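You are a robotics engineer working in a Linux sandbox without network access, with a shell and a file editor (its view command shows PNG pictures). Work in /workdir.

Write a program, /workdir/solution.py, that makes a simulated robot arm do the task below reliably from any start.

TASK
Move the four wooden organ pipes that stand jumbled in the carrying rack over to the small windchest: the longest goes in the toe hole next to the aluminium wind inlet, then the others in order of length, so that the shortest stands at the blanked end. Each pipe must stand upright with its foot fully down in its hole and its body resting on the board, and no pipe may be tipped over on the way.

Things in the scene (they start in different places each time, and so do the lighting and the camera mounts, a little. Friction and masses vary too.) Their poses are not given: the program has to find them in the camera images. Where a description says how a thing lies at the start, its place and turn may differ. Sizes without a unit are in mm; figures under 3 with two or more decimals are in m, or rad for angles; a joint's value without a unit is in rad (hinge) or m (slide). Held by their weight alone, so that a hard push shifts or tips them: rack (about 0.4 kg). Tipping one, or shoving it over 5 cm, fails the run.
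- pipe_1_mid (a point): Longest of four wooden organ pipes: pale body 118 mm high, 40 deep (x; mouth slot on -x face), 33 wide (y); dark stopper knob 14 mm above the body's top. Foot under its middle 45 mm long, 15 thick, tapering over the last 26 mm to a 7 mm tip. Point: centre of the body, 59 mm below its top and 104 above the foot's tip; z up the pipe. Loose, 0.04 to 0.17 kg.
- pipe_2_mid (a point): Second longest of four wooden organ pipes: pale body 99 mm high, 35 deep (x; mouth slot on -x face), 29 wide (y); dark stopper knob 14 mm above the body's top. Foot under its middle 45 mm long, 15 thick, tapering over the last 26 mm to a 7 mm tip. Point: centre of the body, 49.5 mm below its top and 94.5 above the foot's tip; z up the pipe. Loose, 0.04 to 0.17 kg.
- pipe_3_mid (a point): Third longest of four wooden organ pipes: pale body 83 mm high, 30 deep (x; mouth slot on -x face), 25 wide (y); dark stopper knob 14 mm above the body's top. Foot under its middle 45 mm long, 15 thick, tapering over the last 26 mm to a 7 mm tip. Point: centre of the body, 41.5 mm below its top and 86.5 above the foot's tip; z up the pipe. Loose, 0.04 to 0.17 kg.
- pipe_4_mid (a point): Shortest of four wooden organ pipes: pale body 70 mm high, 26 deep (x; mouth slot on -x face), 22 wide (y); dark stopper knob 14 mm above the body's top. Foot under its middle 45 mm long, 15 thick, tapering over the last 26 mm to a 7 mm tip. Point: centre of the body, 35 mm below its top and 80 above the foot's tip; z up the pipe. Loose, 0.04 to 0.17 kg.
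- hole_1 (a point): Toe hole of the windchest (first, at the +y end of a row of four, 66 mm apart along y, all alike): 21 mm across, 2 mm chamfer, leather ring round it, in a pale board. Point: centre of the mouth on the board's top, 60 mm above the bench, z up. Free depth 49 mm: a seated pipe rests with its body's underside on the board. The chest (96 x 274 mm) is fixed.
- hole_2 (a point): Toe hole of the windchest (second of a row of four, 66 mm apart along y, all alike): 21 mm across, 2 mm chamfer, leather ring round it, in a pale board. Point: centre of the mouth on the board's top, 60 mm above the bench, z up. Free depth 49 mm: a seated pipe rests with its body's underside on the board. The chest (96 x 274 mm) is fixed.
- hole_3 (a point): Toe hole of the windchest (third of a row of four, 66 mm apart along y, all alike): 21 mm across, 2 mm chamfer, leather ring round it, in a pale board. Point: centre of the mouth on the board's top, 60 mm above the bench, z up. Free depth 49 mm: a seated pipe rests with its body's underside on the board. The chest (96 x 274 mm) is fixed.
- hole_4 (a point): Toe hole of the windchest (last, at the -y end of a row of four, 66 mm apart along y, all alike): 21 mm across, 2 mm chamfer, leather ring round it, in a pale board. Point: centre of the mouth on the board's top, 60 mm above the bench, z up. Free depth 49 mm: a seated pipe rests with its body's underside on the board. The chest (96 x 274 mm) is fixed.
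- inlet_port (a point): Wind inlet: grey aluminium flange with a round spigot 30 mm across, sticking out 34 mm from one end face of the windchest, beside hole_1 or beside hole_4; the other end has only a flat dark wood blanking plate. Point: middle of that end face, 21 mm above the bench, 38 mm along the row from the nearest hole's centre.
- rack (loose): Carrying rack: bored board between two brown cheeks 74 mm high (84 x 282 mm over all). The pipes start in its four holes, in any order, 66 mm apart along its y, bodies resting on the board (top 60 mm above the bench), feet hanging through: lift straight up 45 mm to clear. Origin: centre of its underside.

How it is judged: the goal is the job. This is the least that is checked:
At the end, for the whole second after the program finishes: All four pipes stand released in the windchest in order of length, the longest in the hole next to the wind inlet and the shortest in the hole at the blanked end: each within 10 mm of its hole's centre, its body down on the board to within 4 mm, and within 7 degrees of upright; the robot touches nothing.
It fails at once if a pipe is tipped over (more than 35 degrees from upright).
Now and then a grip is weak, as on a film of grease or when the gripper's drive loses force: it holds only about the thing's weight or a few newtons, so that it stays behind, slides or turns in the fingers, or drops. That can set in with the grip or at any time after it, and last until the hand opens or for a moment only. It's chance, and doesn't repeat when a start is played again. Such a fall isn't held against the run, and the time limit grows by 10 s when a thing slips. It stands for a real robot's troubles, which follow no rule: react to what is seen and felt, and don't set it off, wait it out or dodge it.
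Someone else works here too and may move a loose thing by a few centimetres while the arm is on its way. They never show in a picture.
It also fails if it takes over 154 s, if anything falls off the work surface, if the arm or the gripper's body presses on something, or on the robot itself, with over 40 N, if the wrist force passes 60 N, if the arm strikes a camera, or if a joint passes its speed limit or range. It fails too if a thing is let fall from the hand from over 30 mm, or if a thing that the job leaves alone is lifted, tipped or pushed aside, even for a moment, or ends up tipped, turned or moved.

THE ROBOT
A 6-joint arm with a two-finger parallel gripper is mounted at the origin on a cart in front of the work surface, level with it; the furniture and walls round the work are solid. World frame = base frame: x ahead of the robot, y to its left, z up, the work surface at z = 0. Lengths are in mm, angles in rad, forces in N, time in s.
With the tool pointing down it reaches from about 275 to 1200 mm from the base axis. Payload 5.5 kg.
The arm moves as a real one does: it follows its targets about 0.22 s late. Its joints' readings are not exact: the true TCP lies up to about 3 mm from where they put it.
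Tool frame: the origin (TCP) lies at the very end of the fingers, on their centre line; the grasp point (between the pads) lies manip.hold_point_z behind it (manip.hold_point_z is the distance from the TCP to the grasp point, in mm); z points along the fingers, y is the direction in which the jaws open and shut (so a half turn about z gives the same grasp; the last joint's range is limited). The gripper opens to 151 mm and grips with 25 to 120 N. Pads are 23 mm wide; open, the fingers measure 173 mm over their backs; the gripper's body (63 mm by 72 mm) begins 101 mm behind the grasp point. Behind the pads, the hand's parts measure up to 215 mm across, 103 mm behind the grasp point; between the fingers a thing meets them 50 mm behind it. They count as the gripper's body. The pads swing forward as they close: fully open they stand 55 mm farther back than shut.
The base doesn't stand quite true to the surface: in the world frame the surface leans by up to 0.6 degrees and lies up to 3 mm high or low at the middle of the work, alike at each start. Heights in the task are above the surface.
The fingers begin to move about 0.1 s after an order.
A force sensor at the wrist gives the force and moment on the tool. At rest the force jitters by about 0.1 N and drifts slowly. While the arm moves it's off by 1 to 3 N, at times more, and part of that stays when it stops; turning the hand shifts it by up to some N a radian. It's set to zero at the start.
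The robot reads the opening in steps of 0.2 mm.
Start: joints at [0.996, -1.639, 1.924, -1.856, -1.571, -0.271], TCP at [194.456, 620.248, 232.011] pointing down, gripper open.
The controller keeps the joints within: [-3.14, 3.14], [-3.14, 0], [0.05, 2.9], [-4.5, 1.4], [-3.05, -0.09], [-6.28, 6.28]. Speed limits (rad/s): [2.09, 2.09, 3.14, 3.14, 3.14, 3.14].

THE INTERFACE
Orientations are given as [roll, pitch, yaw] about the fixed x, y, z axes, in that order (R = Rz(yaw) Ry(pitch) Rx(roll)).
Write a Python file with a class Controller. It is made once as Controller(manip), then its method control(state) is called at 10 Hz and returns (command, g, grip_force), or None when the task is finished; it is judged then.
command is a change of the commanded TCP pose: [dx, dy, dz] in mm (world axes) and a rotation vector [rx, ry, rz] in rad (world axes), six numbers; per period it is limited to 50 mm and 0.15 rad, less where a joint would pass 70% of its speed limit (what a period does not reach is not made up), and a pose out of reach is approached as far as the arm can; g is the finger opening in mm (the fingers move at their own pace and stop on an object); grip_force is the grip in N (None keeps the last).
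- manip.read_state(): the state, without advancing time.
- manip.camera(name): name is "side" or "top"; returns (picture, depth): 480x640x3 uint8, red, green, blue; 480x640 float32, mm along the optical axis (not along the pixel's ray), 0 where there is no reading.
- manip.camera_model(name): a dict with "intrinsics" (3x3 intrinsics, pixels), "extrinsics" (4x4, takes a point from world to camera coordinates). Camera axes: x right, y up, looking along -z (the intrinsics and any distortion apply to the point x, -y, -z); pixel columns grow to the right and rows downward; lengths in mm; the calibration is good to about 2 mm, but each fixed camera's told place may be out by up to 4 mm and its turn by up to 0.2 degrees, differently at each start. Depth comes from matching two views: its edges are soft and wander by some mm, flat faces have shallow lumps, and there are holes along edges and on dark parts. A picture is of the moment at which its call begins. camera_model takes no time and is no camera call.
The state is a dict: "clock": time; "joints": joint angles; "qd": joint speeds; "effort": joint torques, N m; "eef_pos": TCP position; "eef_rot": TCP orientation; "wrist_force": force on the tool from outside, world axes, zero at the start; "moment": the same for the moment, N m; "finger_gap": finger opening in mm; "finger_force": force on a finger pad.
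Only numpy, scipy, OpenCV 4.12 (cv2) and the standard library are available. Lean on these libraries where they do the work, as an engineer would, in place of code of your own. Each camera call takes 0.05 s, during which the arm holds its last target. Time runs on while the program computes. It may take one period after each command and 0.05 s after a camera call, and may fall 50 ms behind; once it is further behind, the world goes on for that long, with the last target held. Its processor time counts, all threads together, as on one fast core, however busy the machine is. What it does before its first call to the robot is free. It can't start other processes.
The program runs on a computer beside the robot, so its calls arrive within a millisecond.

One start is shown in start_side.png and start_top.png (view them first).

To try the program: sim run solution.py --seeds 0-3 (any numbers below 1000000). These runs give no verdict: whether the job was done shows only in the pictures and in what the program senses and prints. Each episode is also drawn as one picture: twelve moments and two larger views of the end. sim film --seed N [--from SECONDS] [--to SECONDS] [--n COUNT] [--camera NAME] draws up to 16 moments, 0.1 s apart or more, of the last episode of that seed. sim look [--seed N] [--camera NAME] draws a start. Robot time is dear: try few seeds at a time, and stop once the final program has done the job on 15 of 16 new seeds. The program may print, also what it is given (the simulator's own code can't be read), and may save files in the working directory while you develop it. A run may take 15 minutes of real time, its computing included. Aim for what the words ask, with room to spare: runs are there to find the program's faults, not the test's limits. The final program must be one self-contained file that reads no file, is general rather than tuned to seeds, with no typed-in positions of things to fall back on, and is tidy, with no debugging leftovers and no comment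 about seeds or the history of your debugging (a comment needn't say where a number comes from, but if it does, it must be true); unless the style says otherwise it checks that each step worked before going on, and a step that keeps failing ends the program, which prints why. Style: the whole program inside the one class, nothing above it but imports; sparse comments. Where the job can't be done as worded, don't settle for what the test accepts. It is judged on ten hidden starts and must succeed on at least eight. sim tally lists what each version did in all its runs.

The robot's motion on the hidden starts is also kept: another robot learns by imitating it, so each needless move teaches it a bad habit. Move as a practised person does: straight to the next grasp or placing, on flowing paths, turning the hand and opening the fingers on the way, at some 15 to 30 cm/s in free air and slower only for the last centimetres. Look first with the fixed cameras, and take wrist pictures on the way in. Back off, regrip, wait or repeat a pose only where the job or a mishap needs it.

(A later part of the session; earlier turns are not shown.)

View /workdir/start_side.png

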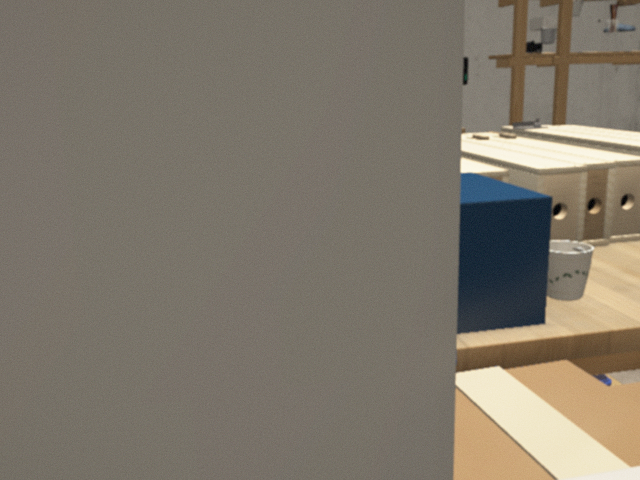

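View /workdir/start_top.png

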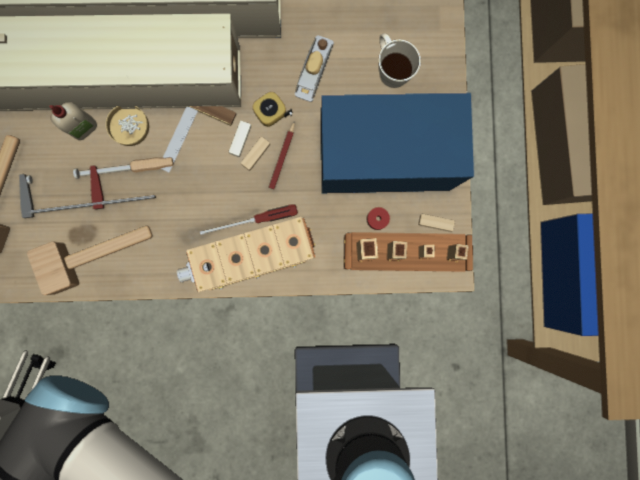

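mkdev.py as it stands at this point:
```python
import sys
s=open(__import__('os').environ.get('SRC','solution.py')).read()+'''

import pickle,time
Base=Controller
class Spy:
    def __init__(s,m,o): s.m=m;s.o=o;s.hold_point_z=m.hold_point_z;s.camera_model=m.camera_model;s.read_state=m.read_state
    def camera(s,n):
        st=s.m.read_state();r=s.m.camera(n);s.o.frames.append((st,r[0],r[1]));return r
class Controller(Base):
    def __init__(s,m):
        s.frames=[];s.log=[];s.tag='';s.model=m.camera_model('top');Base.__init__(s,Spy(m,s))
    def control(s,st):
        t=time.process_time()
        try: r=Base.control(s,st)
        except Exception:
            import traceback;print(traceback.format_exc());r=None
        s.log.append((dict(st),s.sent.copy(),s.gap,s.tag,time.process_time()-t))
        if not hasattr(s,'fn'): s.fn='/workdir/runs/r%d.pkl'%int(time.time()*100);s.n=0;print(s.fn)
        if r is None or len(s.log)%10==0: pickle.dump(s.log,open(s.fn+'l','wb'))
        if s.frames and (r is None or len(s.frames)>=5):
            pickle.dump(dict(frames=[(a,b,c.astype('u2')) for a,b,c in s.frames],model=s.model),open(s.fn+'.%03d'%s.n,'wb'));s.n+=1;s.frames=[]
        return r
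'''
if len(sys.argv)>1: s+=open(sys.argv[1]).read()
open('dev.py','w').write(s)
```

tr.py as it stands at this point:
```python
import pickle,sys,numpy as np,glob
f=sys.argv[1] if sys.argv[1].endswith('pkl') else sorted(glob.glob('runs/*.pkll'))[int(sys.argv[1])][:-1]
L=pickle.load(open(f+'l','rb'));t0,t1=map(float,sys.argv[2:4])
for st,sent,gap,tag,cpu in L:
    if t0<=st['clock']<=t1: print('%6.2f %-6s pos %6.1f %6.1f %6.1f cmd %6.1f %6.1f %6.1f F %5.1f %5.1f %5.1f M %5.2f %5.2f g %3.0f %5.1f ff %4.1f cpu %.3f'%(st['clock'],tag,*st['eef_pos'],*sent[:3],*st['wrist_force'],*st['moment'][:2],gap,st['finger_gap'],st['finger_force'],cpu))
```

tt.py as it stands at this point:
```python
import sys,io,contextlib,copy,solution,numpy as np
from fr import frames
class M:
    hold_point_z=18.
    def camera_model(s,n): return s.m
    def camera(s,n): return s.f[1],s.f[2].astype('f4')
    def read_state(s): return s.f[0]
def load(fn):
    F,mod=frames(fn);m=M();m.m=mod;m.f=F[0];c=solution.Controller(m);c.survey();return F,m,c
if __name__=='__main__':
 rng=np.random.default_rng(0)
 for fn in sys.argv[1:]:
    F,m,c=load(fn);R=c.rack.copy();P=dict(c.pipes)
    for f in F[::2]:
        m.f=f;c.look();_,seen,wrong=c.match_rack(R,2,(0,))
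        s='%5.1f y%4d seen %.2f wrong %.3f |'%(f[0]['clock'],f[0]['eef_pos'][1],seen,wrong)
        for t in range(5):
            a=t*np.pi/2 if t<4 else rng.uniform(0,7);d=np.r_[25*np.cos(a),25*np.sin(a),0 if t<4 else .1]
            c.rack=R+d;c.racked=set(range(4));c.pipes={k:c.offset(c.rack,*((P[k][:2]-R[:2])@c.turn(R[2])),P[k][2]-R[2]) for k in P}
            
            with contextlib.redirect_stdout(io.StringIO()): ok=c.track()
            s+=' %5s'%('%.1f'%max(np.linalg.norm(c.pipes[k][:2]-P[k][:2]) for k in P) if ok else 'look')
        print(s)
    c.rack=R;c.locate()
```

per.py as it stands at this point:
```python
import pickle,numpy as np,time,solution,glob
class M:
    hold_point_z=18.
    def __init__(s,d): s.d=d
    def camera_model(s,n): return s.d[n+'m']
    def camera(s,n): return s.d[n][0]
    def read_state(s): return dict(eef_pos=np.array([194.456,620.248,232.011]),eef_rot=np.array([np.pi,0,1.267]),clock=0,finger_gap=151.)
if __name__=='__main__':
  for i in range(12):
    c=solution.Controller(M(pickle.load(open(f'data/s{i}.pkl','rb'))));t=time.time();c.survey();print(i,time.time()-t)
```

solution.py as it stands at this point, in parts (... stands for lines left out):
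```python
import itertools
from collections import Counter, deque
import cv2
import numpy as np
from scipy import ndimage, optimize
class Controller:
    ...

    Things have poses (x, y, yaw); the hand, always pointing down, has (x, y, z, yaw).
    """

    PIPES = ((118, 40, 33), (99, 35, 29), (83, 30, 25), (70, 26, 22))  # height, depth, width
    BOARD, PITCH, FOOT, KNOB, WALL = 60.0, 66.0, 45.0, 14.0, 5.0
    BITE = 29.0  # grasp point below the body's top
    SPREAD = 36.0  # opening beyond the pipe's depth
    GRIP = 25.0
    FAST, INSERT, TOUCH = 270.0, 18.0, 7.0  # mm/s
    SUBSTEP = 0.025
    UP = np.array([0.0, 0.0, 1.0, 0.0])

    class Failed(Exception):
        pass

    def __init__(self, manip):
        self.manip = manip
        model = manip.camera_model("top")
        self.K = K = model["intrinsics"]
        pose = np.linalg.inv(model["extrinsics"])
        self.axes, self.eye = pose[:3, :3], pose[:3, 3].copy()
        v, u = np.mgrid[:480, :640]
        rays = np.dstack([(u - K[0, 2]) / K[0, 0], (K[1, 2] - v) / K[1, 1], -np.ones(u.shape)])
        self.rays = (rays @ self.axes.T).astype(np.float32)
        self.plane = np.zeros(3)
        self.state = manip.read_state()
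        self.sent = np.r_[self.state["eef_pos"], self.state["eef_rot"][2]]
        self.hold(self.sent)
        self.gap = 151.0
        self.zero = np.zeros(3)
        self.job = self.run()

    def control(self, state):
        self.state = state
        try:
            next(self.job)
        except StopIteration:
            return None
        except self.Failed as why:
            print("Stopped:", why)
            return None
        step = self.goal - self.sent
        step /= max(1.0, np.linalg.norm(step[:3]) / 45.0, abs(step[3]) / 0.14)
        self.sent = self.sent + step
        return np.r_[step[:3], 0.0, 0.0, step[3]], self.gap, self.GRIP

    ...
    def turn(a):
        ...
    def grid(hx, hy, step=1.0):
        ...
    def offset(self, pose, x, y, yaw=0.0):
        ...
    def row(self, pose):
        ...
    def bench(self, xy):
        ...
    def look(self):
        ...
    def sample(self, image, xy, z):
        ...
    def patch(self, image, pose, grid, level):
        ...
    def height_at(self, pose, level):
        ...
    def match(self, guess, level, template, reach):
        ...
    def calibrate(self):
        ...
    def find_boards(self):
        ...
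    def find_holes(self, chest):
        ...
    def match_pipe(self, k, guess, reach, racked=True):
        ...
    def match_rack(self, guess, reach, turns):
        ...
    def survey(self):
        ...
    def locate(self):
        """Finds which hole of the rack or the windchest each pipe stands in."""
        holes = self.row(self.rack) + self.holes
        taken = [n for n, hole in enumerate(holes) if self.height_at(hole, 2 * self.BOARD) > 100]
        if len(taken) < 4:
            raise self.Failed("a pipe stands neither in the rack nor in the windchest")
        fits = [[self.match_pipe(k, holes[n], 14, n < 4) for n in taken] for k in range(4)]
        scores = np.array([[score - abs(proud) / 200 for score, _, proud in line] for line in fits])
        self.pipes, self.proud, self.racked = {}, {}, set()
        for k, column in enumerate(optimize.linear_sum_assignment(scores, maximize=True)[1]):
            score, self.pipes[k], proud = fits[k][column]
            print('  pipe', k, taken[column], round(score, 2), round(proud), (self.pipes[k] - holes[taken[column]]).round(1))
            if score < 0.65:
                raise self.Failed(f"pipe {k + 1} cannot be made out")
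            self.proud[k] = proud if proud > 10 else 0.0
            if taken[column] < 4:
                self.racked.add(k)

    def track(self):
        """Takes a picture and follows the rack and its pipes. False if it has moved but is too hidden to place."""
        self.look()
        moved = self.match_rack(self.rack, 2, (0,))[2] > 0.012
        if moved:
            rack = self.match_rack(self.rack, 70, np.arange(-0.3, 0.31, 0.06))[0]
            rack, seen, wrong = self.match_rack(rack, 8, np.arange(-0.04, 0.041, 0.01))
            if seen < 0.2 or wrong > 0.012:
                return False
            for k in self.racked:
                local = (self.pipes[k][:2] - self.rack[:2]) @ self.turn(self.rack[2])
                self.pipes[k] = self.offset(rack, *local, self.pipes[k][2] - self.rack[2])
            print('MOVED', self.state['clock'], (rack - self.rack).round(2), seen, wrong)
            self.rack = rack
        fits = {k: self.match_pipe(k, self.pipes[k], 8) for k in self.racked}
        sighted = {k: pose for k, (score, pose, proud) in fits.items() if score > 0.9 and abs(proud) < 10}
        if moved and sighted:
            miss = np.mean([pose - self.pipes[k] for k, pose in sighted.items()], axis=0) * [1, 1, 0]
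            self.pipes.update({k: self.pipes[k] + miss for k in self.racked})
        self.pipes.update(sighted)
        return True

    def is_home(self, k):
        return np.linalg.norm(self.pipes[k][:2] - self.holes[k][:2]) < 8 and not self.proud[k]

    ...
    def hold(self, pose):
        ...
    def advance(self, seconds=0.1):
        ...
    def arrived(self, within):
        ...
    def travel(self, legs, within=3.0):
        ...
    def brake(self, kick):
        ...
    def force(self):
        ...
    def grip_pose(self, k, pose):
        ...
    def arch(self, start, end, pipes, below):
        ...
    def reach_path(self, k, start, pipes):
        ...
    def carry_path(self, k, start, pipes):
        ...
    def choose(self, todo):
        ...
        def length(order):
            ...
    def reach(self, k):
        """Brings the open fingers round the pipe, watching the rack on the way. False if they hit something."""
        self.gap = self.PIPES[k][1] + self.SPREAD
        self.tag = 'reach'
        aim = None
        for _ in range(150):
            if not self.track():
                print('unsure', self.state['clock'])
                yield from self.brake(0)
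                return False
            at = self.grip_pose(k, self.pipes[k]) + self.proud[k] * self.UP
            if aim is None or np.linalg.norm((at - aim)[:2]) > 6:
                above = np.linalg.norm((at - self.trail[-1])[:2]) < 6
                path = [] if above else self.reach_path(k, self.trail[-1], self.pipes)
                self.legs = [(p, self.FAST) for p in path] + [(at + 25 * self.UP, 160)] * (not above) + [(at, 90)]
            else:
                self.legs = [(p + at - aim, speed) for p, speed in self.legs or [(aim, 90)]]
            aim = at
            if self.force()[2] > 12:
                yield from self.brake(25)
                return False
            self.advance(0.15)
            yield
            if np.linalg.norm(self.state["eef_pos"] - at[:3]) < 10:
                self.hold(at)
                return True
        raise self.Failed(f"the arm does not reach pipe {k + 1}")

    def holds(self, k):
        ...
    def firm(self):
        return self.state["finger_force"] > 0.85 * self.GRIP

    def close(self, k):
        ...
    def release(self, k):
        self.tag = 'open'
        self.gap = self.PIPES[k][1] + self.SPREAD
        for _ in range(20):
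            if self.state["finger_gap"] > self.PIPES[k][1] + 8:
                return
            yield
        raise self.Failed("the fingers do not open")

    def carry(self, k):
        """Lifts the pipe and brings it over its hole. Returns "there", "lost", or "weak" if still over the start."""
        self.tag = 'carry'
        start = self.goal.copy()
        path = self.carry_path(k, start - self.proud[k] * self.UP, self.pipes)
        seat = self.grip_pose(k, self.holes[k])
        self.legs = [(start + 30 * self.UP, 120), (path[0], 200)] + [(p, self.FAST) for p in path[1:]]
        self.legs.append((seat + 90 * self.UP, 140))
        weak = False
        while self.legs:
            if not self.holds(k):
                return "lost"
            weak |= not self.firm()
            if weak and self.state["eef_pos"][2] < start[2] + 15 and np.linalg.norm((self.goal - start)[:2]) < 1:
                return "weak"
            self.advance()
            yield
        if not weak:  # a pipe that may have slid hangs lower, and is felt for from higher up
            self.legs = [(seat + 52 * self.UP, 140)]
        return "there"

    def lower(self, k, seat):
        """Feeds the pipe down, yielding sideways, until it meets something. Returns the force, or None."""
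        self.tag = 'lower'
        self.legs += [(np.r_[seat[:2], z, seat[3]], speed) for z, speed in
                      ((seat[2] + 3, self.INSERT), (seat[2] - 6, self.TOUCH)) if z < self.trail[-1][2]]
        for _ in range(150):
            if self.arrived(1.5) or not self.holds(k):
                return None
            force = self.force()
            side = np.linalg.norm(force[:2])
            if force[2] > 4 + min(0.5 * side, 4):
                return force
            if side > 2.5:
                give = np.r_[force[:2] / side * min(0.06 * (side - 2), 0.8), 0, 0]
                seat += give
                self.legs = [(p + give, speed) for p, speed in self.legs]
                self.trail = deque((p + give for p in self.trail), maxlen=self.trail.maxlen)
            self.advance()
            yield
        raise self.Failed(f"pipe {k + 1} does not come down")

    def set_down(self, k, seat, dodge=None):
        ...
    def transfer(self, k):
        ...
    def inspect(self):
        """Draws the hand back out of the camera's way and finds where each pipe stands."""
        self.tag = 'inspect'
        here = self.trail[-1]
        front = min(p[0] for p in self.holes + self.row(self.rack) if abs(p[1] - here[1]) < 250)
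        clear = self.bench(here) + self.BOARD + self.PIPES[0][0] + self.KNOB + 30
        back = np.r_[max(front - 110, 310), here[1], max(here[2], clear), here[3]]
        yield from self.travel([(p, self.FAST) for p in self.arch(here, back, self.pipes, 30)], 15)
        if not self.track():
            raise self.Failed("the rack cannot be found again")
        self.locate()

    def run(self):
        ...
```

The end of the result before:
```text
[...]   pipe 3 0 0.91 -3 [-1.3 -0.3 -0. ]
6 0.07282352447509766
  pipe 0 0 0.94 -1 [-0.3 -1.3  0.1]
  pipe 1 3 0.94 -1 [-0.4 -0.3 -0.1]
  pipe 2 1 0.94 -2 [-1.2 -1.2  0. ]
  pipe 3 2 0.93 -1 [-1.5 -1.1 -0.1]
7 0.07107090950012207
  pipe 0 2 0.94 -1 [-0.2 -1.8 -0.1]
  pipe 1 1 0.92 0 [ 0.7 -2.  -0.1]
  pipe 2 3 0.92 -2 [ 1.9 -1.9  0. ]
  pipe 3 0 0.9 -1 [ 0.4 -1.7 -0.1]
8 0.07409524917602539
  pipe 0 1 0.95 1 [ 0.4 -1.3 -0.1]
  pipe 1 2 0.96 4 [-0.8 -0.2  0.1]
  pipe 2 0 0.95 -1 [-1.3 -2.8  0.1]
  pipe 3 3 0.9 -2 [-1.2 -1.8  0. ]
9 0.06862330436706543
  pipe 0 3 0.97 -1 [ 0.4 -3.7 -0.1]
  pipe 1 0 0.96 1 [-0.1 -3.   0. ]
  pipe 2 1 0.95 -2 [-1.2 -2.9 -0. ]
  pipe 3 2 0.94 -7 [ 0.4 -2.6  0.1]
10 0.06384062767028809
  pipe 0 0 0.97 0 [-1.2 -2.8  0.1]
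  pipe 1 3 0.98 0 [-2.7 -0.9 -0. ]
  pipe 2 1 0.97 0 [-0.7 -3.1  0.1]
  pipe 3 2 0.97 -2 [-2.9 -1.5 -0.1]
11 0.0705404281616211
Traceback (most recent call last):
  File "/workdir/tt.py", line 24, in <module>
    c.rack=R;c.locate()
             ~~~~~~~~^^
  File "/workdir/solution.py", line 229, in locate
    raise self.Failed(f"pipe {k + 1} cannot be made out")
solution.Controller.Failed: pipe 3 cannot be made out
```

```bash
cd /workdir; python3 - <<'E'
s=open('solution.py').read()
s=s.replace(" if abs(p[1] - here[1]) < 250)",")").replace("if score > 0.9 and abs","if score > 0.86 and abs")
s=s.replace("if self.height_at(hole, 2 * self.BOARD) > 100]","if 100 < self.height_at(hole, 2 * self.BOARD) < 240]")
a=s.index("            if not self.track():\n                print('unsure'");b=s.index("                above = np.linalg")
s=s[:a]+'''            sure = self.track()
            at = self.grip_pose(k, self.pipes[k]) + self.proud[k] * self.UP
            astray = aim is not None and np.linalg.norm((at - aim)[:2]) > 6
            if (astray or not sure) and len(self.legs) < 3:  # break off the descent
                self.hold(np.r_[self.goal[:2], max(self.goal[2], self.state["eef_pos"][2]), self.goal[3]])
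            if not sure:
                print('unsure', self.state['clock'])
                return False
            if aim is None or astray:
'''+s[b:]
open('solution.py','w').write(s)
E
rm runs/*; python3 mkdev.py; sim run dev.py --seeds 4,5,7,8
```

```text
seed 4: ran (42.24 s, 0.09 s of it while the program computed)
  peaks (forces smoothed over 0.04 s; joint_speed as a share of its limit): {'wrist_N': 18.73, 'joint_speed': 0.36}
  printed:
      pipe 0 1 0.95 -2 [-0.6 -0.8  0. ]
      pipe 1 3 0.96 2 [ 0.9 -1.9  0. ]
      pipe 2 2 0.94 -3 [ 0.6 -0.2 -0. ]
      pipe 3 0 0.91 -5 [-1.4 -0.   0.1]
    /workdir/runs/r179922123415.pkl
    carry 2 there 6.6
    contact 2 10.4 0.1 [-1.4 -0.2  6.5]
    carry 1 there 15.4
    contact 1 19.3 -0.2 [-3.  -0.9 13.8]
    carry 0 there 24.6
    contact 0 28.4 0.4 [-2.2  1.  11. ]
    carry 3 there 35.0
    contact 3 38.8 0.1 [-1.8 -0.3  7.3]
      pipe 0 4 0.94 1 [2.1 2.8 0. ]
      pipe 1 5 0.92 -1 [ 1.7  0.7 -0. ]
      pipe 2 6 0.91 -1 [ 1.5 -0.2 -0. ]
      pipe 3 7 0.87 -3 [ 1.2 -0.6 -0. ]
    All four pipes stand in the windchest.
seed 5: ran (45.48 s, 0.08 s of it while the program computed)
  peaks (forces smoothed over 0.04 s; joint_speed as a share of its limit): {'wrist_N': 22.34, 'joint_speed': 0.4}
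  printed:
      pipe 0 2 0.97 0 [-2.5 -2.4  0. ]
      pipe 1 1 0.95 -1 [-0.5 -4.7  0. ]
      pipe 2 3 0.95 1 [-2.7 -2.3  0.1]
      pipe 3 0 0.92 -3 [-1.8 -2.8  0. ]
    /workdir/runs/r179922123310.pkl
    carry 2 there 6.2
    contact 2 10.0 0.4 [-3.9  2.5 15.3]
    carry 1 there 15.7
    contact 1 22.1 -5.0 None
      pipe 0 2 0.97 -1 [-2.5 -2.4  0. ]
      pipe 1 5 0.86 0 [ 0.2 -1.7  0. ]
      pipe 2 6 0.82 -3 [ 0.4 -1.6  0. ]
      pipe 3 0 0.92 -5 [-1.9 -2.8  0. ]
    carry 0 there 29.1
    contact 0 32.9 0.3 [-3.4 -1.4  9.7]
    carry 3 there 38.4
    contact 3 42.3 -0.2 [-4.   3.2 16.1]
      pipe 0 4 0.9 -1 [-0.6 -4.6  0. ]
      pipe 1 5 0.86 -2 [ 0.2 -1.7  0. ]
      pipe 2 6 0.82 -3 [ 0.3 -1.6  0. ]
      pipe 3 7 0.81 -3 [-0.3 -1.9  0. ]
    All four pipes stand in the windchest.
seed 7: ran (44.13 s, 0.07 s of it while the program computed)
  peaks (forces smoothed over 0.04 s; joint_speed as a share of its limit): {'wrist_N': 18.98, 'joint_speed': 0.39}
  printed:
      pipe 0 2 0.94 -1 [-0.2 -1.8 -0.1]
      pipe 1 1 0.92 0 [ 0.7 -2.  -0.1]
      pipe 2 3 0.92 -2 [ 1.9 -1.9  0. ]
      pipe 3 0 0.9 -1 [ 0.4 -1.7 -0.1]
    /workdir/runs/r179922123385.pkl
    carry 2 there 6.2
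    contact 2 10.0 0.5 [-2.2 -0.9 11.4]
    carry 1 there 15.5
    contact 1 19.2 0.9 [-1.8 -0.   7.8]
    carry 0 weak 23.0
    contact 0 24.9 -4.9 None
    carry 0 there 27.8
    contact 0 31.7 -0.1 [-3.  -4.  10.8]
    carry 3 there 37.0
    contact 3 40.9 -0.1 [-2.4  1.3 13.8]
      pipe 0 4 0.92 0 [-0.1 -5.4  0. ]
      pipe 1 5 0.9 1 [-0.7 -0.1  0. ]
      pipe 2 6 0.89 -5 [-1.1  0.5  0. ]
      pipe 3 7 0.84 -2 [-0.7 -0.4  0. ]
    All four pipes stand in the windchest.
seed 8: ran (42.73 s, 0.07 s of it while the program computed)
  peaks (forces smoothed over 0.04 s; joint_speed as a share of its limit): {'wrist_N': 26.23, 'joint_speed': 0.33}
  printed:
      pipe 0 0 0.94 -1 [-0.3 -1.3  0.1]
      pipe 1 3 0.94 -1 [-0.4 -0.3 -0.1]
      pipe 2 1 0.94 -2 [-1.2 -1.2  0. ]
      pipe 3 2 0.93 -1 [-1.5 -1.1 -0.1]
    /workdir/runs/r179922123390.pkl
    carry 1 there 6.0
    contact 1 10.5 -4.7 None
      pipe 0 0 0.94 0 [-0.3 -1.3  0.1]
      pipe 1 5 0.9 1 [ 1.6  1.5 -0. ]
      pipe 2 1 0.94 -3 [-1.2 -1.2  0. ]
      pipe 3 2 0.93 -3 [-1.5 -1.1 -0.1]
    carry 3 there 16.5
    contact 3 20.2 0.9 [-2.8  0.2 10.1]
    carry 2 there 25.6
    contact 2 29.0 3.8 [-5.  -0.7 18.7]
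    carry 0 there 35.9
    contact 0 39.6 0.7 [-2.1 -4.2  8. ]
      pipe 0 4 0.88 -1 [ 1.8 -2.6 -0. ]
      pipe 1 5 0.9 -1 [ 1.6  1.5 -0. ]
      pipe 2 6 0.83 -1 [ 2.2  1.9 -0. ]
      pipe 3 7 0.87 -4 [1.9 0.7 0.1]
    All four pipes stand in the windchest.
seed 4 drawn, picture: /workdir/pics/film_24_4.png
seed 5 drawn, picture: /workdir/pics/film_24_5.png
seed 7 drawn, picture: /workdir/pics/film_24_7.png
seed 8 drawn, picture: /workdir/pics/film_24_8.png
4 run
```

```bash
cd /workdir; cat > ff.py <<'E'
import pickle,sys,numpy as np,itertools
for f in sys.argv[1:]:
    L=pickle.load(open(f,'rb'));print(f)
    for held,g in itertools.groupby(L,lambda l:l[3] in('carry','lower')):
        g=list(g)
        if held:
            ff=[l[0]['finger_force'] for l in g]
            if min(ff[2:] or [0])<24 or len(sys.argv)<3: print('  t=%.1f'%g[0][0]['clock'],' '.join('%.0f'%x for x in ff))
            else: print('  t=%.1f ok %.1f..%.1f'%(g[0][0]['clock'],min(ff),max(ff)), np.round(ff[:3],1))
E
python3 ff.py runs/*l; python3 tr.py runs/r179922123385.pkl 22.3 26.3; python3 tt.py runs/r179922123310.pkl 2>&1| grep -v pipe | head -60
```

View /workdir/pics/film_24_5.png

```text
runs/r179922123310.pkll
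  t=3.1 ok 25.0..26.7 [25.5 25.4 25. ]
  t=13.5 26 26 25 25 25 25 25 25 25 25 25 25 25 25 25 25 25 26 26 26 21 21 21 21 21 21 21 21 21 21 21 21 21 21 21 21 21 21 21 21 21 21 21 21 21 21 21 21 21 21 21 21 21 21 21 21 21 21 21 21 21 21 21 21 21 21 21 21 21 21 21 21 21 21 21 21 21 21 20 20 20 20 20 20 20 20
  t=26.9 ok 25.4..26.5 [25.9 25.7 25.4]
  t=35.8 ok 24.8..26.7 [25.1 24.9 24.8]
runs/r179922123385.pkll
  t=3.2 ok 25.0..26.6 [25.3 25.1 25. ]
  t=13.4 ok 24.4..26.5 [24.7 24.4 25.2]
  t=22.6 25 25 26 21 18 18 18 18 18 18 18 18 18 18 18 17 17 17 17 17 17 17 17
  t=25.7 ok 25.6..27.0 [25.6 25.6 25.6]
  t=34.5 ok 24.8..26.8 [25.  24.8 24.8]
runs/r179922123390.pkll
  t=4.1 25 25 28 28 23 22 22 22 22 22 22 22 22 22 22 22 22 22 22 22 22 22 22 22 22 22 22 22 22 22 22 22 22 22 22 22 22 22 22 22 22 22 22 22 22 22 22 22 22 22 22 22 22 22 22 22 22 22 22 22 22 22 22 22
  t=14.9 ok 24.8..25.9 [25.1 25.  24.8]
  t=23.3 26 26 25 25 25 25 25 25 25 25 25 25 25 25 25 25 25 25 25 25 25 25 25 25 9 32 32 32 32 32 32 32 32 32 32 32 32 32 32 32 32 32 32 32 32 32 32 32 32 32 32 32 32 32 32 32 32 34
  t=32.7 ok 25.4..26.4 [26.  25.7 25.4]
runs/r179922123415.pkll
  t=4.1 ok 25.0..25.8 [25.4 25.2 25. ]
  t=13.7 ok 24.7..27.0 [24.9 24.7 25.1]
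  t=22.7 ok 25.4..27.1 [25.9 25.6 25.4]
  t=31.8 ok 24.8..26.0 [25.2 24.9 24.8]
 22.32 close  pos  517.3  299.6  138.2 cmd  517.4  299.6  134.1 F   0.0  -0.2  -0.1 M  0.02 -0.01 g  32  76.0 ff  0.0 cpu 0.000
 22.43 close  pos  517.3  299.6  135.9 cmd  517.4  299.6  134.1 F   0.4  -0.2  -0.1 M  0.02 -0.01 g  32  61.6 ff  0.0 cpu 0.000
 22.52 close  pos  517.3  299.6  134.9 cmd  517.4  299.6  134.1 F  -0.0  -0.1  -0.0 M  0.01 -0.01 g  32  45.7 ff  0.0 cpu 0.000
 22.62 carry  pos  517.6  299.7  134.7 cmd  517.4  299.6  136.3 F  -1.7  -0.4   7.0 M -0.22  0.89 g  32  39.4 ff 25.2 cpu 0.001
 22.73 carry  pos  517.6  299.7  134.8 cmd  517.4  299.6  141.8 F  -1.9  -0.6   6.4 M -0.26  1.06 g  32  39.4 ff 25.1 cpu 0.000
 22.82 carry  pos  517.3  299.6  135.1 cmd  517.4  299.6  151.3 F  -0.1   0.1  -1.5 M  0.01  0.01 g  32  39.4 ff 26.4 cpu 0.000
 22.93 carry  pos  517.2  299.6  137.7 cmd  517.4  299.6  165.6 F  -0.1   0.1  -1.9 M  0.01 -0.01 g  32  39.6 ff 21.3 cpu 0.000
 23.02 lower  pos  517.1  299.6  143.4 cmd  517.4  299.6  143.1 F  -0.2  -0.2  -2.9 M  0.02 -0.01 g  32  39.6 ff 18.1 cpu 0.000
 23.12 lower  pos  517.5  299.7  151.7 cmd  517.4  299.6  142.3 F  -0.3   0.1   1.0 M  0.03  0.00 g  32  39.6 ff 18.0 cpu 0.000
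 23.23 lower  pos  517.9  299.8  151.5 cmd  517.4  299.6  140.9 F   0.1   0.6  -0.6 M  0.02 -0.01 g  32  39.6 ff 18.0 cpu 0.000
 23.32 lower  pos  517.4  299.6  147.0 cmd  517.4  299.6  139.2 F  -0.1   0.0  -2.3 M  0.02 -0.00 g  32  39.6 ff 18.0 cpu 0.000
 23.43 lower  pos  517.3  299.6  143.8 cmd  517.4  299.6  137.8 F   0.0   0.0  -1.4 M  0.01  0.00 g  32  39.6 ff 18.0 cpu 0.000
 23.52 lower  pos  517.3  299.6  141.5 cmd  517.4  299.6  136.6 F   0.0   0.1  -1.5 M  0.02 -0.00 g  32  39.6 ff 18.0 cpu 0.000
 23.62 lower  pos  517.3  299.6  139.6 cmd  517.4  299.6  135.8 F   0.1   0.0  -1.2 M  0.02  0.00 g  32  39.6 ff 18.0 cpu 0.000
 23.73 lower  pos  517.3  299.6  138.1 cmd  517.4  299.6  135.1 F   0.0  -0.0  -1.2 M  0.01 -0.01 g  32  39.6 ff 18.0 cpu 0.000
 23.82 lower  pos  517.3  299.6  136.9 cmd  517.4  299.6  134.4 F  -0.0   0.2  -1.3 M  0.01  0.00 g  32  39.6 ff 18.0 cpu 0.000
 23.93 lower  pos  517.3  299.6  136.0 cmd  517.4  299.6  133.7 F  -0.1  -0.0  -1.5 M  0.03 -0.00 g  32  39.6 ff 18.0 cpu 0.000
 24.02 lower  pos  517.3  299.6  135.2 cmd  517.4  299.6  133.0 F  -0.3  -0.1  -1.3 M  0.01  0.00 g  32  39.6 ff 18.0 cpu 0.000
 24.12 lower  pos  517.4  299.6  134.6 cmd  517.4  299.6  132.3 F  -0.4  -0.2   1.6 M -0.00  0.17 g  32  39.6 ff 17.3 cpu 0.000
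 24.23 lower  pos  517.5  299.7  133.9 cmd  517.4  299.6  131.6 F  -0.3  -0.0   1.7 M  0.03  0.19 g  32  39.6 ff 17.3 cpu 0.000
 24.32 lower  pos  517.5  299.7  133.2 cmd  517.4  299.6  130.9 F  -0.4   0.1   1.7 M  0.03  0.21 g  32  39.6 ff 17.3 cpu 0.000
 24.43 lower  pos  517.5  299.7  132.5 cmd  517.4  299.6  130.2 F  -0.5  -0.1   1.5 M  0.05  0.19 g  32  39.6 ff 17.3 cpu 0.001
 24.52 lower  pos  517.5  299.7  131.8 cmd  517.4  299.6  129.5 F  -0.4  -0.2   1.6 M  0.03  0.22 g  32  39.6 ff 17.3 cpu 0.001
 24.62 lower  pos  517.5  299.7  131.1 cmd  517.4  299.6  128.9 F  -0.6   0.0   1.7 M  0.05  0.19 g  32  39.6 ff 17.3 cpu 0.000
 24.73 lower  pos  517.5  299.7  130.4 cmd  517.4  299.6  128.4 F  -0.5  -0.1   1.6 M  0.05  0.20 g  32  39.6 ff 17.3 cpu 0.000
 24.82 lower  pos  517.5  299.7  129.7 cmd  517.4  299.6  128.2 F  -0.4   0.1   1.7 M  0.05  0.20 g  32  39.6 ff 17.3 cpu 0.000
 24.93 open   pos  517.5  299.7  129.2 cmd  517.4  299.6  128.2 F  -0.1  -0.1   1.6 M  0.05  0.17 g  76  39.6 ff 17.3 cpu 0.000
 25.02 open   pos  517.5  299.7  128.7 cmd  517.4  299.6  128.2 F  -0.3  -0.1   1.7 M  0.05  0.18 g  76  39.6 ff 17.3 cpu 0.000
 25.12 reach  pos  517.4  299.6  128.4 cmd  517.4  299.6  130.4 F  -0.1  -0.1   0.2 M  0.02 -0.02 g  76  54.0 ff  0.0 cpu 0.017
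 25.27 close  pos  517.4  299.6  128.3 cmd  517.4  299.6  134.1 F  -0.0  -0.0   0.1 M  0.03 -0.01 g  32  75.6 ff  0.0 cpu 0.000
 25.38 close  pos  517.3  299.6  129.1 cmd  517.4  299.6  134.1 F   0.2  -0.1   0.2 M  0.01 -0.01 g  32  76.0 ff  0.0 cpu 0.000
 25.48 close  pos  517.4  299.6  131.0 cmd  517.4  299.6  134.1 F   0.2  -0.1   0.1 M  0.01 -0.01 g  32  61.6 ff  0.0 cpu 0.000
 25.57 close  pos  517.4  299.6  132.7 cmd  517.4  299.6  134.1 F  -0.0  -0.1   0.4 M  0.00 -0.02 g  32  45.7 ff  0.0 cpu 0.000
 25.68 carry  pos  517.4  299.6  133.5 cmd  517.4  299.6  136.3 F  -0.1   0.0  -1.2 M  0.02  0.00 g  32  39.4 ff 25.6 cpu 0.000
 25.77 carry  pos  517.3  299.6  133.8 cmd  517.4  299.6  141.8 F  -0.2  -0.0  -1.5 M  0.01 -0.00 g  32  39.4 ff 25.6 cpu 0.000
 25.88 carry  pos  517.2  299.6  134.8 cmd  517.4  299.6  151.3 F   0.1   0.3  -2.0 M  0.02 -0.01 g  32  39.4 ff 25.6 cpu 0.000
 25.98 carry  pos  517.2  299.6  137.7 cmd  517.4  299.6  165.6 F   0.2   0.2  -2.3 M  0.01 -0.09 g  32  39.4 ff 25.6 cpu 0.000
 26.07 carry  pos  517.2  299.6  143.4 cmd  517.4  299.6  182.5 F   0.0  -0.2  -2.6 M  0.01 -0.10 g  32  39.4 ff 25.6 cpu 0.000
 26.18 carry  pos  517.2  299.6  152.9 cmd  517.4  299.6  201.6 F   0.1  -0.7  -2.4 M  0.01  0.00 g  32  39.4 ff 25.6 cpu 0.000
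 26.27 carry  pos  517.4  299.6  165.9 cmd  517.1  298.5  221.4 F  -0.7  -0.3  -2.3 M  0.02  0.01 g  32  39.4 ff 25.6 cpu 0.000
  0.0 y 620 seen 0.59 wrong 0.000 |   0.0   0.0   0.0   0.0   0.0
  0.3 y 620 seen 0.59 wrong 0.000 |   0.0   0.0   0.0   0.0   0.0
  0.6 y 605 seen 0.61 wrong 0.000 |   0.0   0.0   0.0   0.0   0.0
  0.9 y 564 seen 0.59 wrong 0.000 |   0.0   0.0   0.0   0.0   0.0
  1.2 y 517 seen 0.58 wrong 0.000 |   0.0   0.0   0.0   0.0   0.0
  1.5 y 469 seen 0.60 wrong 0.000 |   0.0   0.0   0.0   0.0   0.0
  1.8 y 422 seen 0.41 wrong 0.000 |   0.3   0.0   0.3   0.4   0.4
  2.1 y 394 seen 0.17 wrong 0.000 |  look  look  look  look  look
  2.4 y 389 seen 0.13 wrong 0.000 |  look  look  look  look  look
 10.3 y-124 seen 0.65 wrong 0.000 |   1.3   1.3   1.3   1.3   1.3
 10.6 y-124 seen 0.66 wrong 0.000 |   0.0   0.0   0.0   0.0   0.0
 10.9 y-120 seen 0.64 wrong 0.000 |   0.0   0.0   0.0   0.0   0.0
 11.2 y -76 seen 0.67 wrong 0.000 |   0.0   0.0   0.0   0.0   0.0
 11.5 y   0 seen 0.65 wrong 0.000 |   0.0   0.0   0.0   0.0   0.0
 11.8 y  80 seen 0.62 wrong 0.000 |   0.0   0.0   0.0   0.0   0.0
 12.1 y 160 seen 0.33 wrong 0.000 |   1.3   0.0   1.3   2.6   0.0
 12.4 y 231 seen 0.22 wrong 0.000 |   2.0   2.0   2.0   0.0   2.0
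 12.7 y 256 seen 0.25 wrong 0.000 |  11.9  11.9  13.9  11.9  13.9
 13.0 y 259 seen 0.25 wrong 0.001 |   4.0   2.0   4.0   4.0   2.0
 23.8 y -61 seen 0.73 wrong 0.000 |   0.0   0.0   0.0   0.0   0.0
 24.1 y -54 seen 0.72 wrong 0.000 |   0.0   1.3   0.0   0.0   0.0
 24.4 y  -9 seen 0.72 wrong 0.000 |   1.3   1.3   1.3   1.3   1.3
 24.7 y  61 seen 0.73 wrong 0.000 |   0.0   0.0   0.0   0.0   0.0
 25.0 y 136 seen 0.49 wrong 0.000 |   1.3   0.0   1.3   0.0   0.0
 25.3 y 211 seen 0.26 wrong 0.001 |   1.3   1.7   1.6   1.8   2.1
 25.6 y 283 seen 0.35 wrong 0.000 |   5.9   5.9   7.9   7.9   9.9
 25.9 y 319 seen 0.19 wrong 0.001 |  look  25.0  look  25.0  look
 26.2 y 324 seen 0.19 wrong 0.000 |  look  25.0  look  25.0  look
 33.2 y   0 seen 0.84 wrong 0.000 |   0.0   0.0   0.0   0.0   0.0
 33.5 y   0 seen 0.86 wrong 0.000 |   0.0   0.0   0.0   0.0   0.0
 33.8 y   3 seen 0.85 wrong 0.000 |   0.0   0.0   0.0   0.0   0.0
 34.1 y  46 seen 0.86 wrong 0.000 |   2.0   0.0   2.0   0.0   0.0
 34.4 y 118 seen 0.67 wrong 0.000 |   1.3   2.7   1.6   2.9   2.1
 34.7 y 179 seen 0.36 wrong 0.000 |   2.3   1.7   3.2   1.3   1.3
 35.0 y 196 seen 0.36 wrong 0.000 |   3.2   4.8   3.2   5.3   4.9
 35.3 y 197 seen 0.38 wrong 0.000 |   3.0   4.8   3.2   2.3   2.5
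Traceback (most recent call last):
  File "/workdir/tt.py", line 24, in <module>
    c.rack=R;c.locate()
             ~~~~~~~~^^
  File "/workdir/solution.py", line 221, in locate
```

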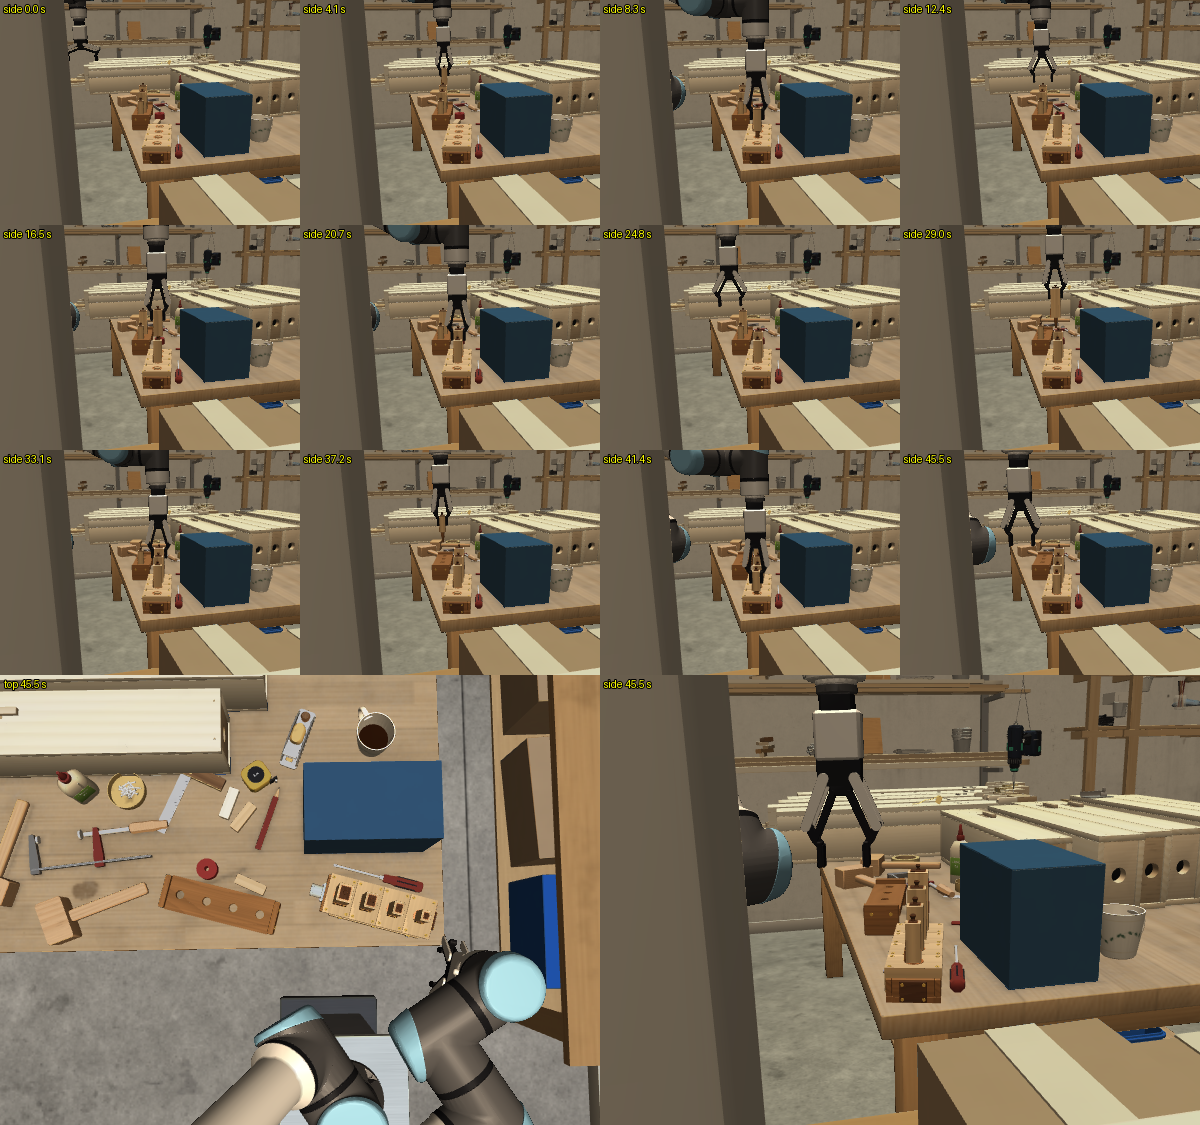

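```bash
cd /workdir; python3 - <<'E'
s=open('solution.py').read()
s=s.replace("0.85 * self.GRIP","0.93 * self.GRIP").replace("seen < 0.2 or","seen < 0.4 or").replace("SPREAD = 36.0","SPREAD = 34.0")
s=s.replace("    GRIP = 25.0\n","    GRIP, SQUEEZE = 25.0, 70.0\n").replace("self.gap, self.GRIP\n","self.gap, self.grip\n").replace("self.gap = 151.0\n","self.gap, self.grip = self.state[\"finger_gap\"], self.GRIP\n")
s=s.replace("""            weak |= not self.firm()
""","""            if not self.firm():
                weak, self.grip = True, self.SQUEEZE
""")
s=s.replace("""        self.tag = 'open'
        self.gap = self.PIPES[k][1] + self.SPREAD""","""        self.tag = 'open'
        self.gap, self.grip = self.PIPES[k][1] + self.SPREAD, self.GRIP""")
s=s.replace("""            if force[2] > 4 + min(0.5 * side, 4):
""","""            slow = self.state["eef_pos"][2] < seat[2] + 3
            if force[2] > (1.2 if slow else 4) + min(0.5 * side, 4):
""").replace("< 8 and not self.proud","< 12 and not self.proud")
open('solution.py','w').write(s)
E
cat > inj1.py <<'E'
Dev=Controller
class Controller(Dev):
    n=0
    def transfer(s,k):
        s.n+=1; print('--- transfer',s.n,'pipe',k); return Dev.transfer(s,k)
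    def track(s):
        if s.tag=='reach':
            d=np.linalg.norm(s.state['eef_pos'][:2]-s.rack[:2])
            if (s.n==1 and d<330 or s.n==3 and d<140) and getattr(s,'did',0)!=s.n:
                s.did=s.n;sh=np.array([22,-20,0.]);s.rack=s.rack+sh;print('inject shift',s.state['clock'])
                for k in s.racked: s.pipes[k]=s.pipes[k]+sh
        return Dev.track(s)
    def close(s,k):
        if s.n==2:
            print('inject high grip'); g=s.goal.copy()
            yield from s.travel([(g+22*s.UP,90)],1)
        return (yield from Dev.close(s,k))
    def set_down(s,k,seat,dodge=None):
        d=np.zeros(4)
        if s.n==1: d[1]=12
        if k==0 and dodge is not None: d[:2]=-5*dodge
        elif s.n>=4: d[0]=6
        print('inject offset',d)
        s.legs=[(p+d,v) for p,v in s.legs]
        if d.any(): s.legs=[(s.trail[-1]+d,200)]+s.legs
        return Dev.set_down(s,k,seat+d,dodge)
E
rm runs/*; python3 mkdev.py inj1.py; sim run dev.py --seeds 4,5
python3 - <<'E'
from per import *
import contextlib,io
c=solution.Controller(M(pickle.load(open('data/s5.pkl','rb'))))
with contextlib.redirect_stdout(io.StringIO()): c.survey()
P=c.cloud.reshape(-1,3);b=P[(P[:,2]>195)&(P[:,2]<220)&(abs(P[:,1]+50)<200)&(P[:,0]>560)&(P[:,0]<900)];print('box',np.percentile(b[:,0],.5),np.percentile(b[:,1],[.5,99.5]))
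b=P[(P[:,2]>100)&(P[:,1]<-280)];print('shelf',np.percentile(b[:,1],99.5),np.percentile(b[:,0],[.5,99]),np.percentile(b[:,2],99))
E
```

```text
seed 4: ran (45.88 s, 0.08 s of it while the program computed)
  peaks (forces smoothed over 0.04 s; joint_speed as a share of its limit): {'wrist_N': 20.8, 'joint_speed': 0.36}
  printed:
      pipe 0 1 0.95 -2 [-0.6 -0.8  0. ]
      pipe 1 3 0.96 2 [ 0.9 -1.9  0. ]
      pipe 2 2 0.94 -3 [ 0.6 -0.2 -0. ]
      pipe 3 0 0.91 -5 [-1.4 -0.   0.1]
    --- transfer 1 pipe 2
    /workdir/runs/r179922140677.pkl
    inject shift 2.6833
    MOVED 2.6833 [-22.78  19.52   0.  ] 0.46116588825462723 0.0
    carry 2 weak 4.3
    inject offset [6. 0. 0. 0.]
    contact 2 5.5 -4.6 None
    --- transfer 6 pipe 2
    carry 2 there 8.8
    inject offset [6. 0. 0. 0.]
    contact 2 12.9 -1.7 [-7.  -1.2 14.3]
    --- transfer 7 pipe 1
    carry 1 there 17.8
    inject offset [6. 0. 0. 0.]
    contact 1 21.6 0.0 [-1.9  0.4  3.6]
    --- transfer 11 pipe 0
    carry 0 there 26.9
    inject offset [-0.98088953 -4.9028416   0.          0.        ]
    contact 0 29.3 20.9 [-2.2  0.   8.9]
    contact 0 32.0 0.5 [-1.3  3.2  8.4]
    --- transfer 16 pipe 3
    carry 3 there 38.6
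    inject offset [6. 0. 0. 0.]
    contact 3 42.4 0.2 [-3.5  0.2  6.4]
      pipe 0 4 0.94 1 [1.9 2.9 0. ]
      pipe 1 5 0.92 -1 [ 3.5  0.7 -0. ]
      pipe 2 6 0.9 -2 [ 3.5  0.7 -0. ]
      pipe 3 7 0.87 -3 [ 3.3 -0.1  0. ]
    All four pipes stand in the windchest.
seed 5: ran (45.77 s, 0.12 s of it while the program computed)
  peaks (forces smoothed over 0.04 s; joint_speed as a share of its limit): {'wrist_N': 28.68, 'joint_speed': 0.3}
  printed:
      pipe 0 2 0.97 0 [-2.5 -2.4  0. ]
      pipe 1 1 0.95 -1 [-0.5 -4.7  0. ]
      pipe 2 3 0.95 1 [-2.7 -2.3  0.1]
      pipe 3 0 0.92 -3 [-1.8 -2.8  0. ]
    --- transfer 1 pipe 2
    /workdir/runs/r179922140671.pkl
    inject shift 1.0167
    MOVED 1.0167 [-2.316e+01  2.106e+01  1.000e-02] 0.6009340944473275 0.0
    inject shift 2.2167
    unsure 2.2167
    MOVED 3.5667 [-21.44  20.31   0.  ] 0.5953987199446462 0.0
      pipe 0 2 0.97 -1 [-1.6 -3.9  0. ]
      pipe 1 1 0.95 0 [-0.3 -6.   0. ]
      pipe 2 3 0.95 -2 [-1.1 -4.   0.1]
      pipe 3 0 0.92 -3 [-2.2 -3.9  0. ]
    --- transfer 4 pipe 2
    carry 2 there 9.0
    inject offset [6. 0. 0. 0.]
    contact 2 12.8 0.4 [-7.4  2.5 15.5]
    --- transfer 7 pipe 1
    carry 1 there 18.5
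    inject offset [6. 0. 0. 0.]
    contact 1 22.3 0.3 [-8.3  1.6 14.9]
    --- transfer 12 pipe 0
    carry 0 there 28.1
    inject offset [1.35400924 4.81317556 0.         0.        ]
    contact 0 30.5 21.1 [-4.9  0.6 15.5]
    contact 0 33.2 0.6 [-4.7 -3.2 11.6]
    --- transfer 17 pipe 3
    carry 3 there 38.7
    inject offset [6. 0. 0. 0.]
    contact 3 42.6 -0.2 [-7.5  3.6 17.1]
      pipe 0 4 0.9 -1 [-0.2 -4.7  0. ]
      pipe 1 5 0.86 -1 [ 3.9 -2.1  0. ]
      pipe 2 6 0.82 -3 [ 3.6 -1.7 -0. ]
      pipe 3 7 0.79 -3 [ 3.4 -2.2  0. ]
    All four pipes stand in the windchest.
seed 4 drawn, picture: /workdir/pics/film_26_4.png
seed 5 drawn, picture: /workdir/pics/film_26_5.png
2 run
box 605.6765 [-206.73018738   81.89782547]
Traceback (most recent call last):
  File "<stdin>", line 6, in <module>
IndexError: index -1 is out of bounds for axis 0 with size 0
```

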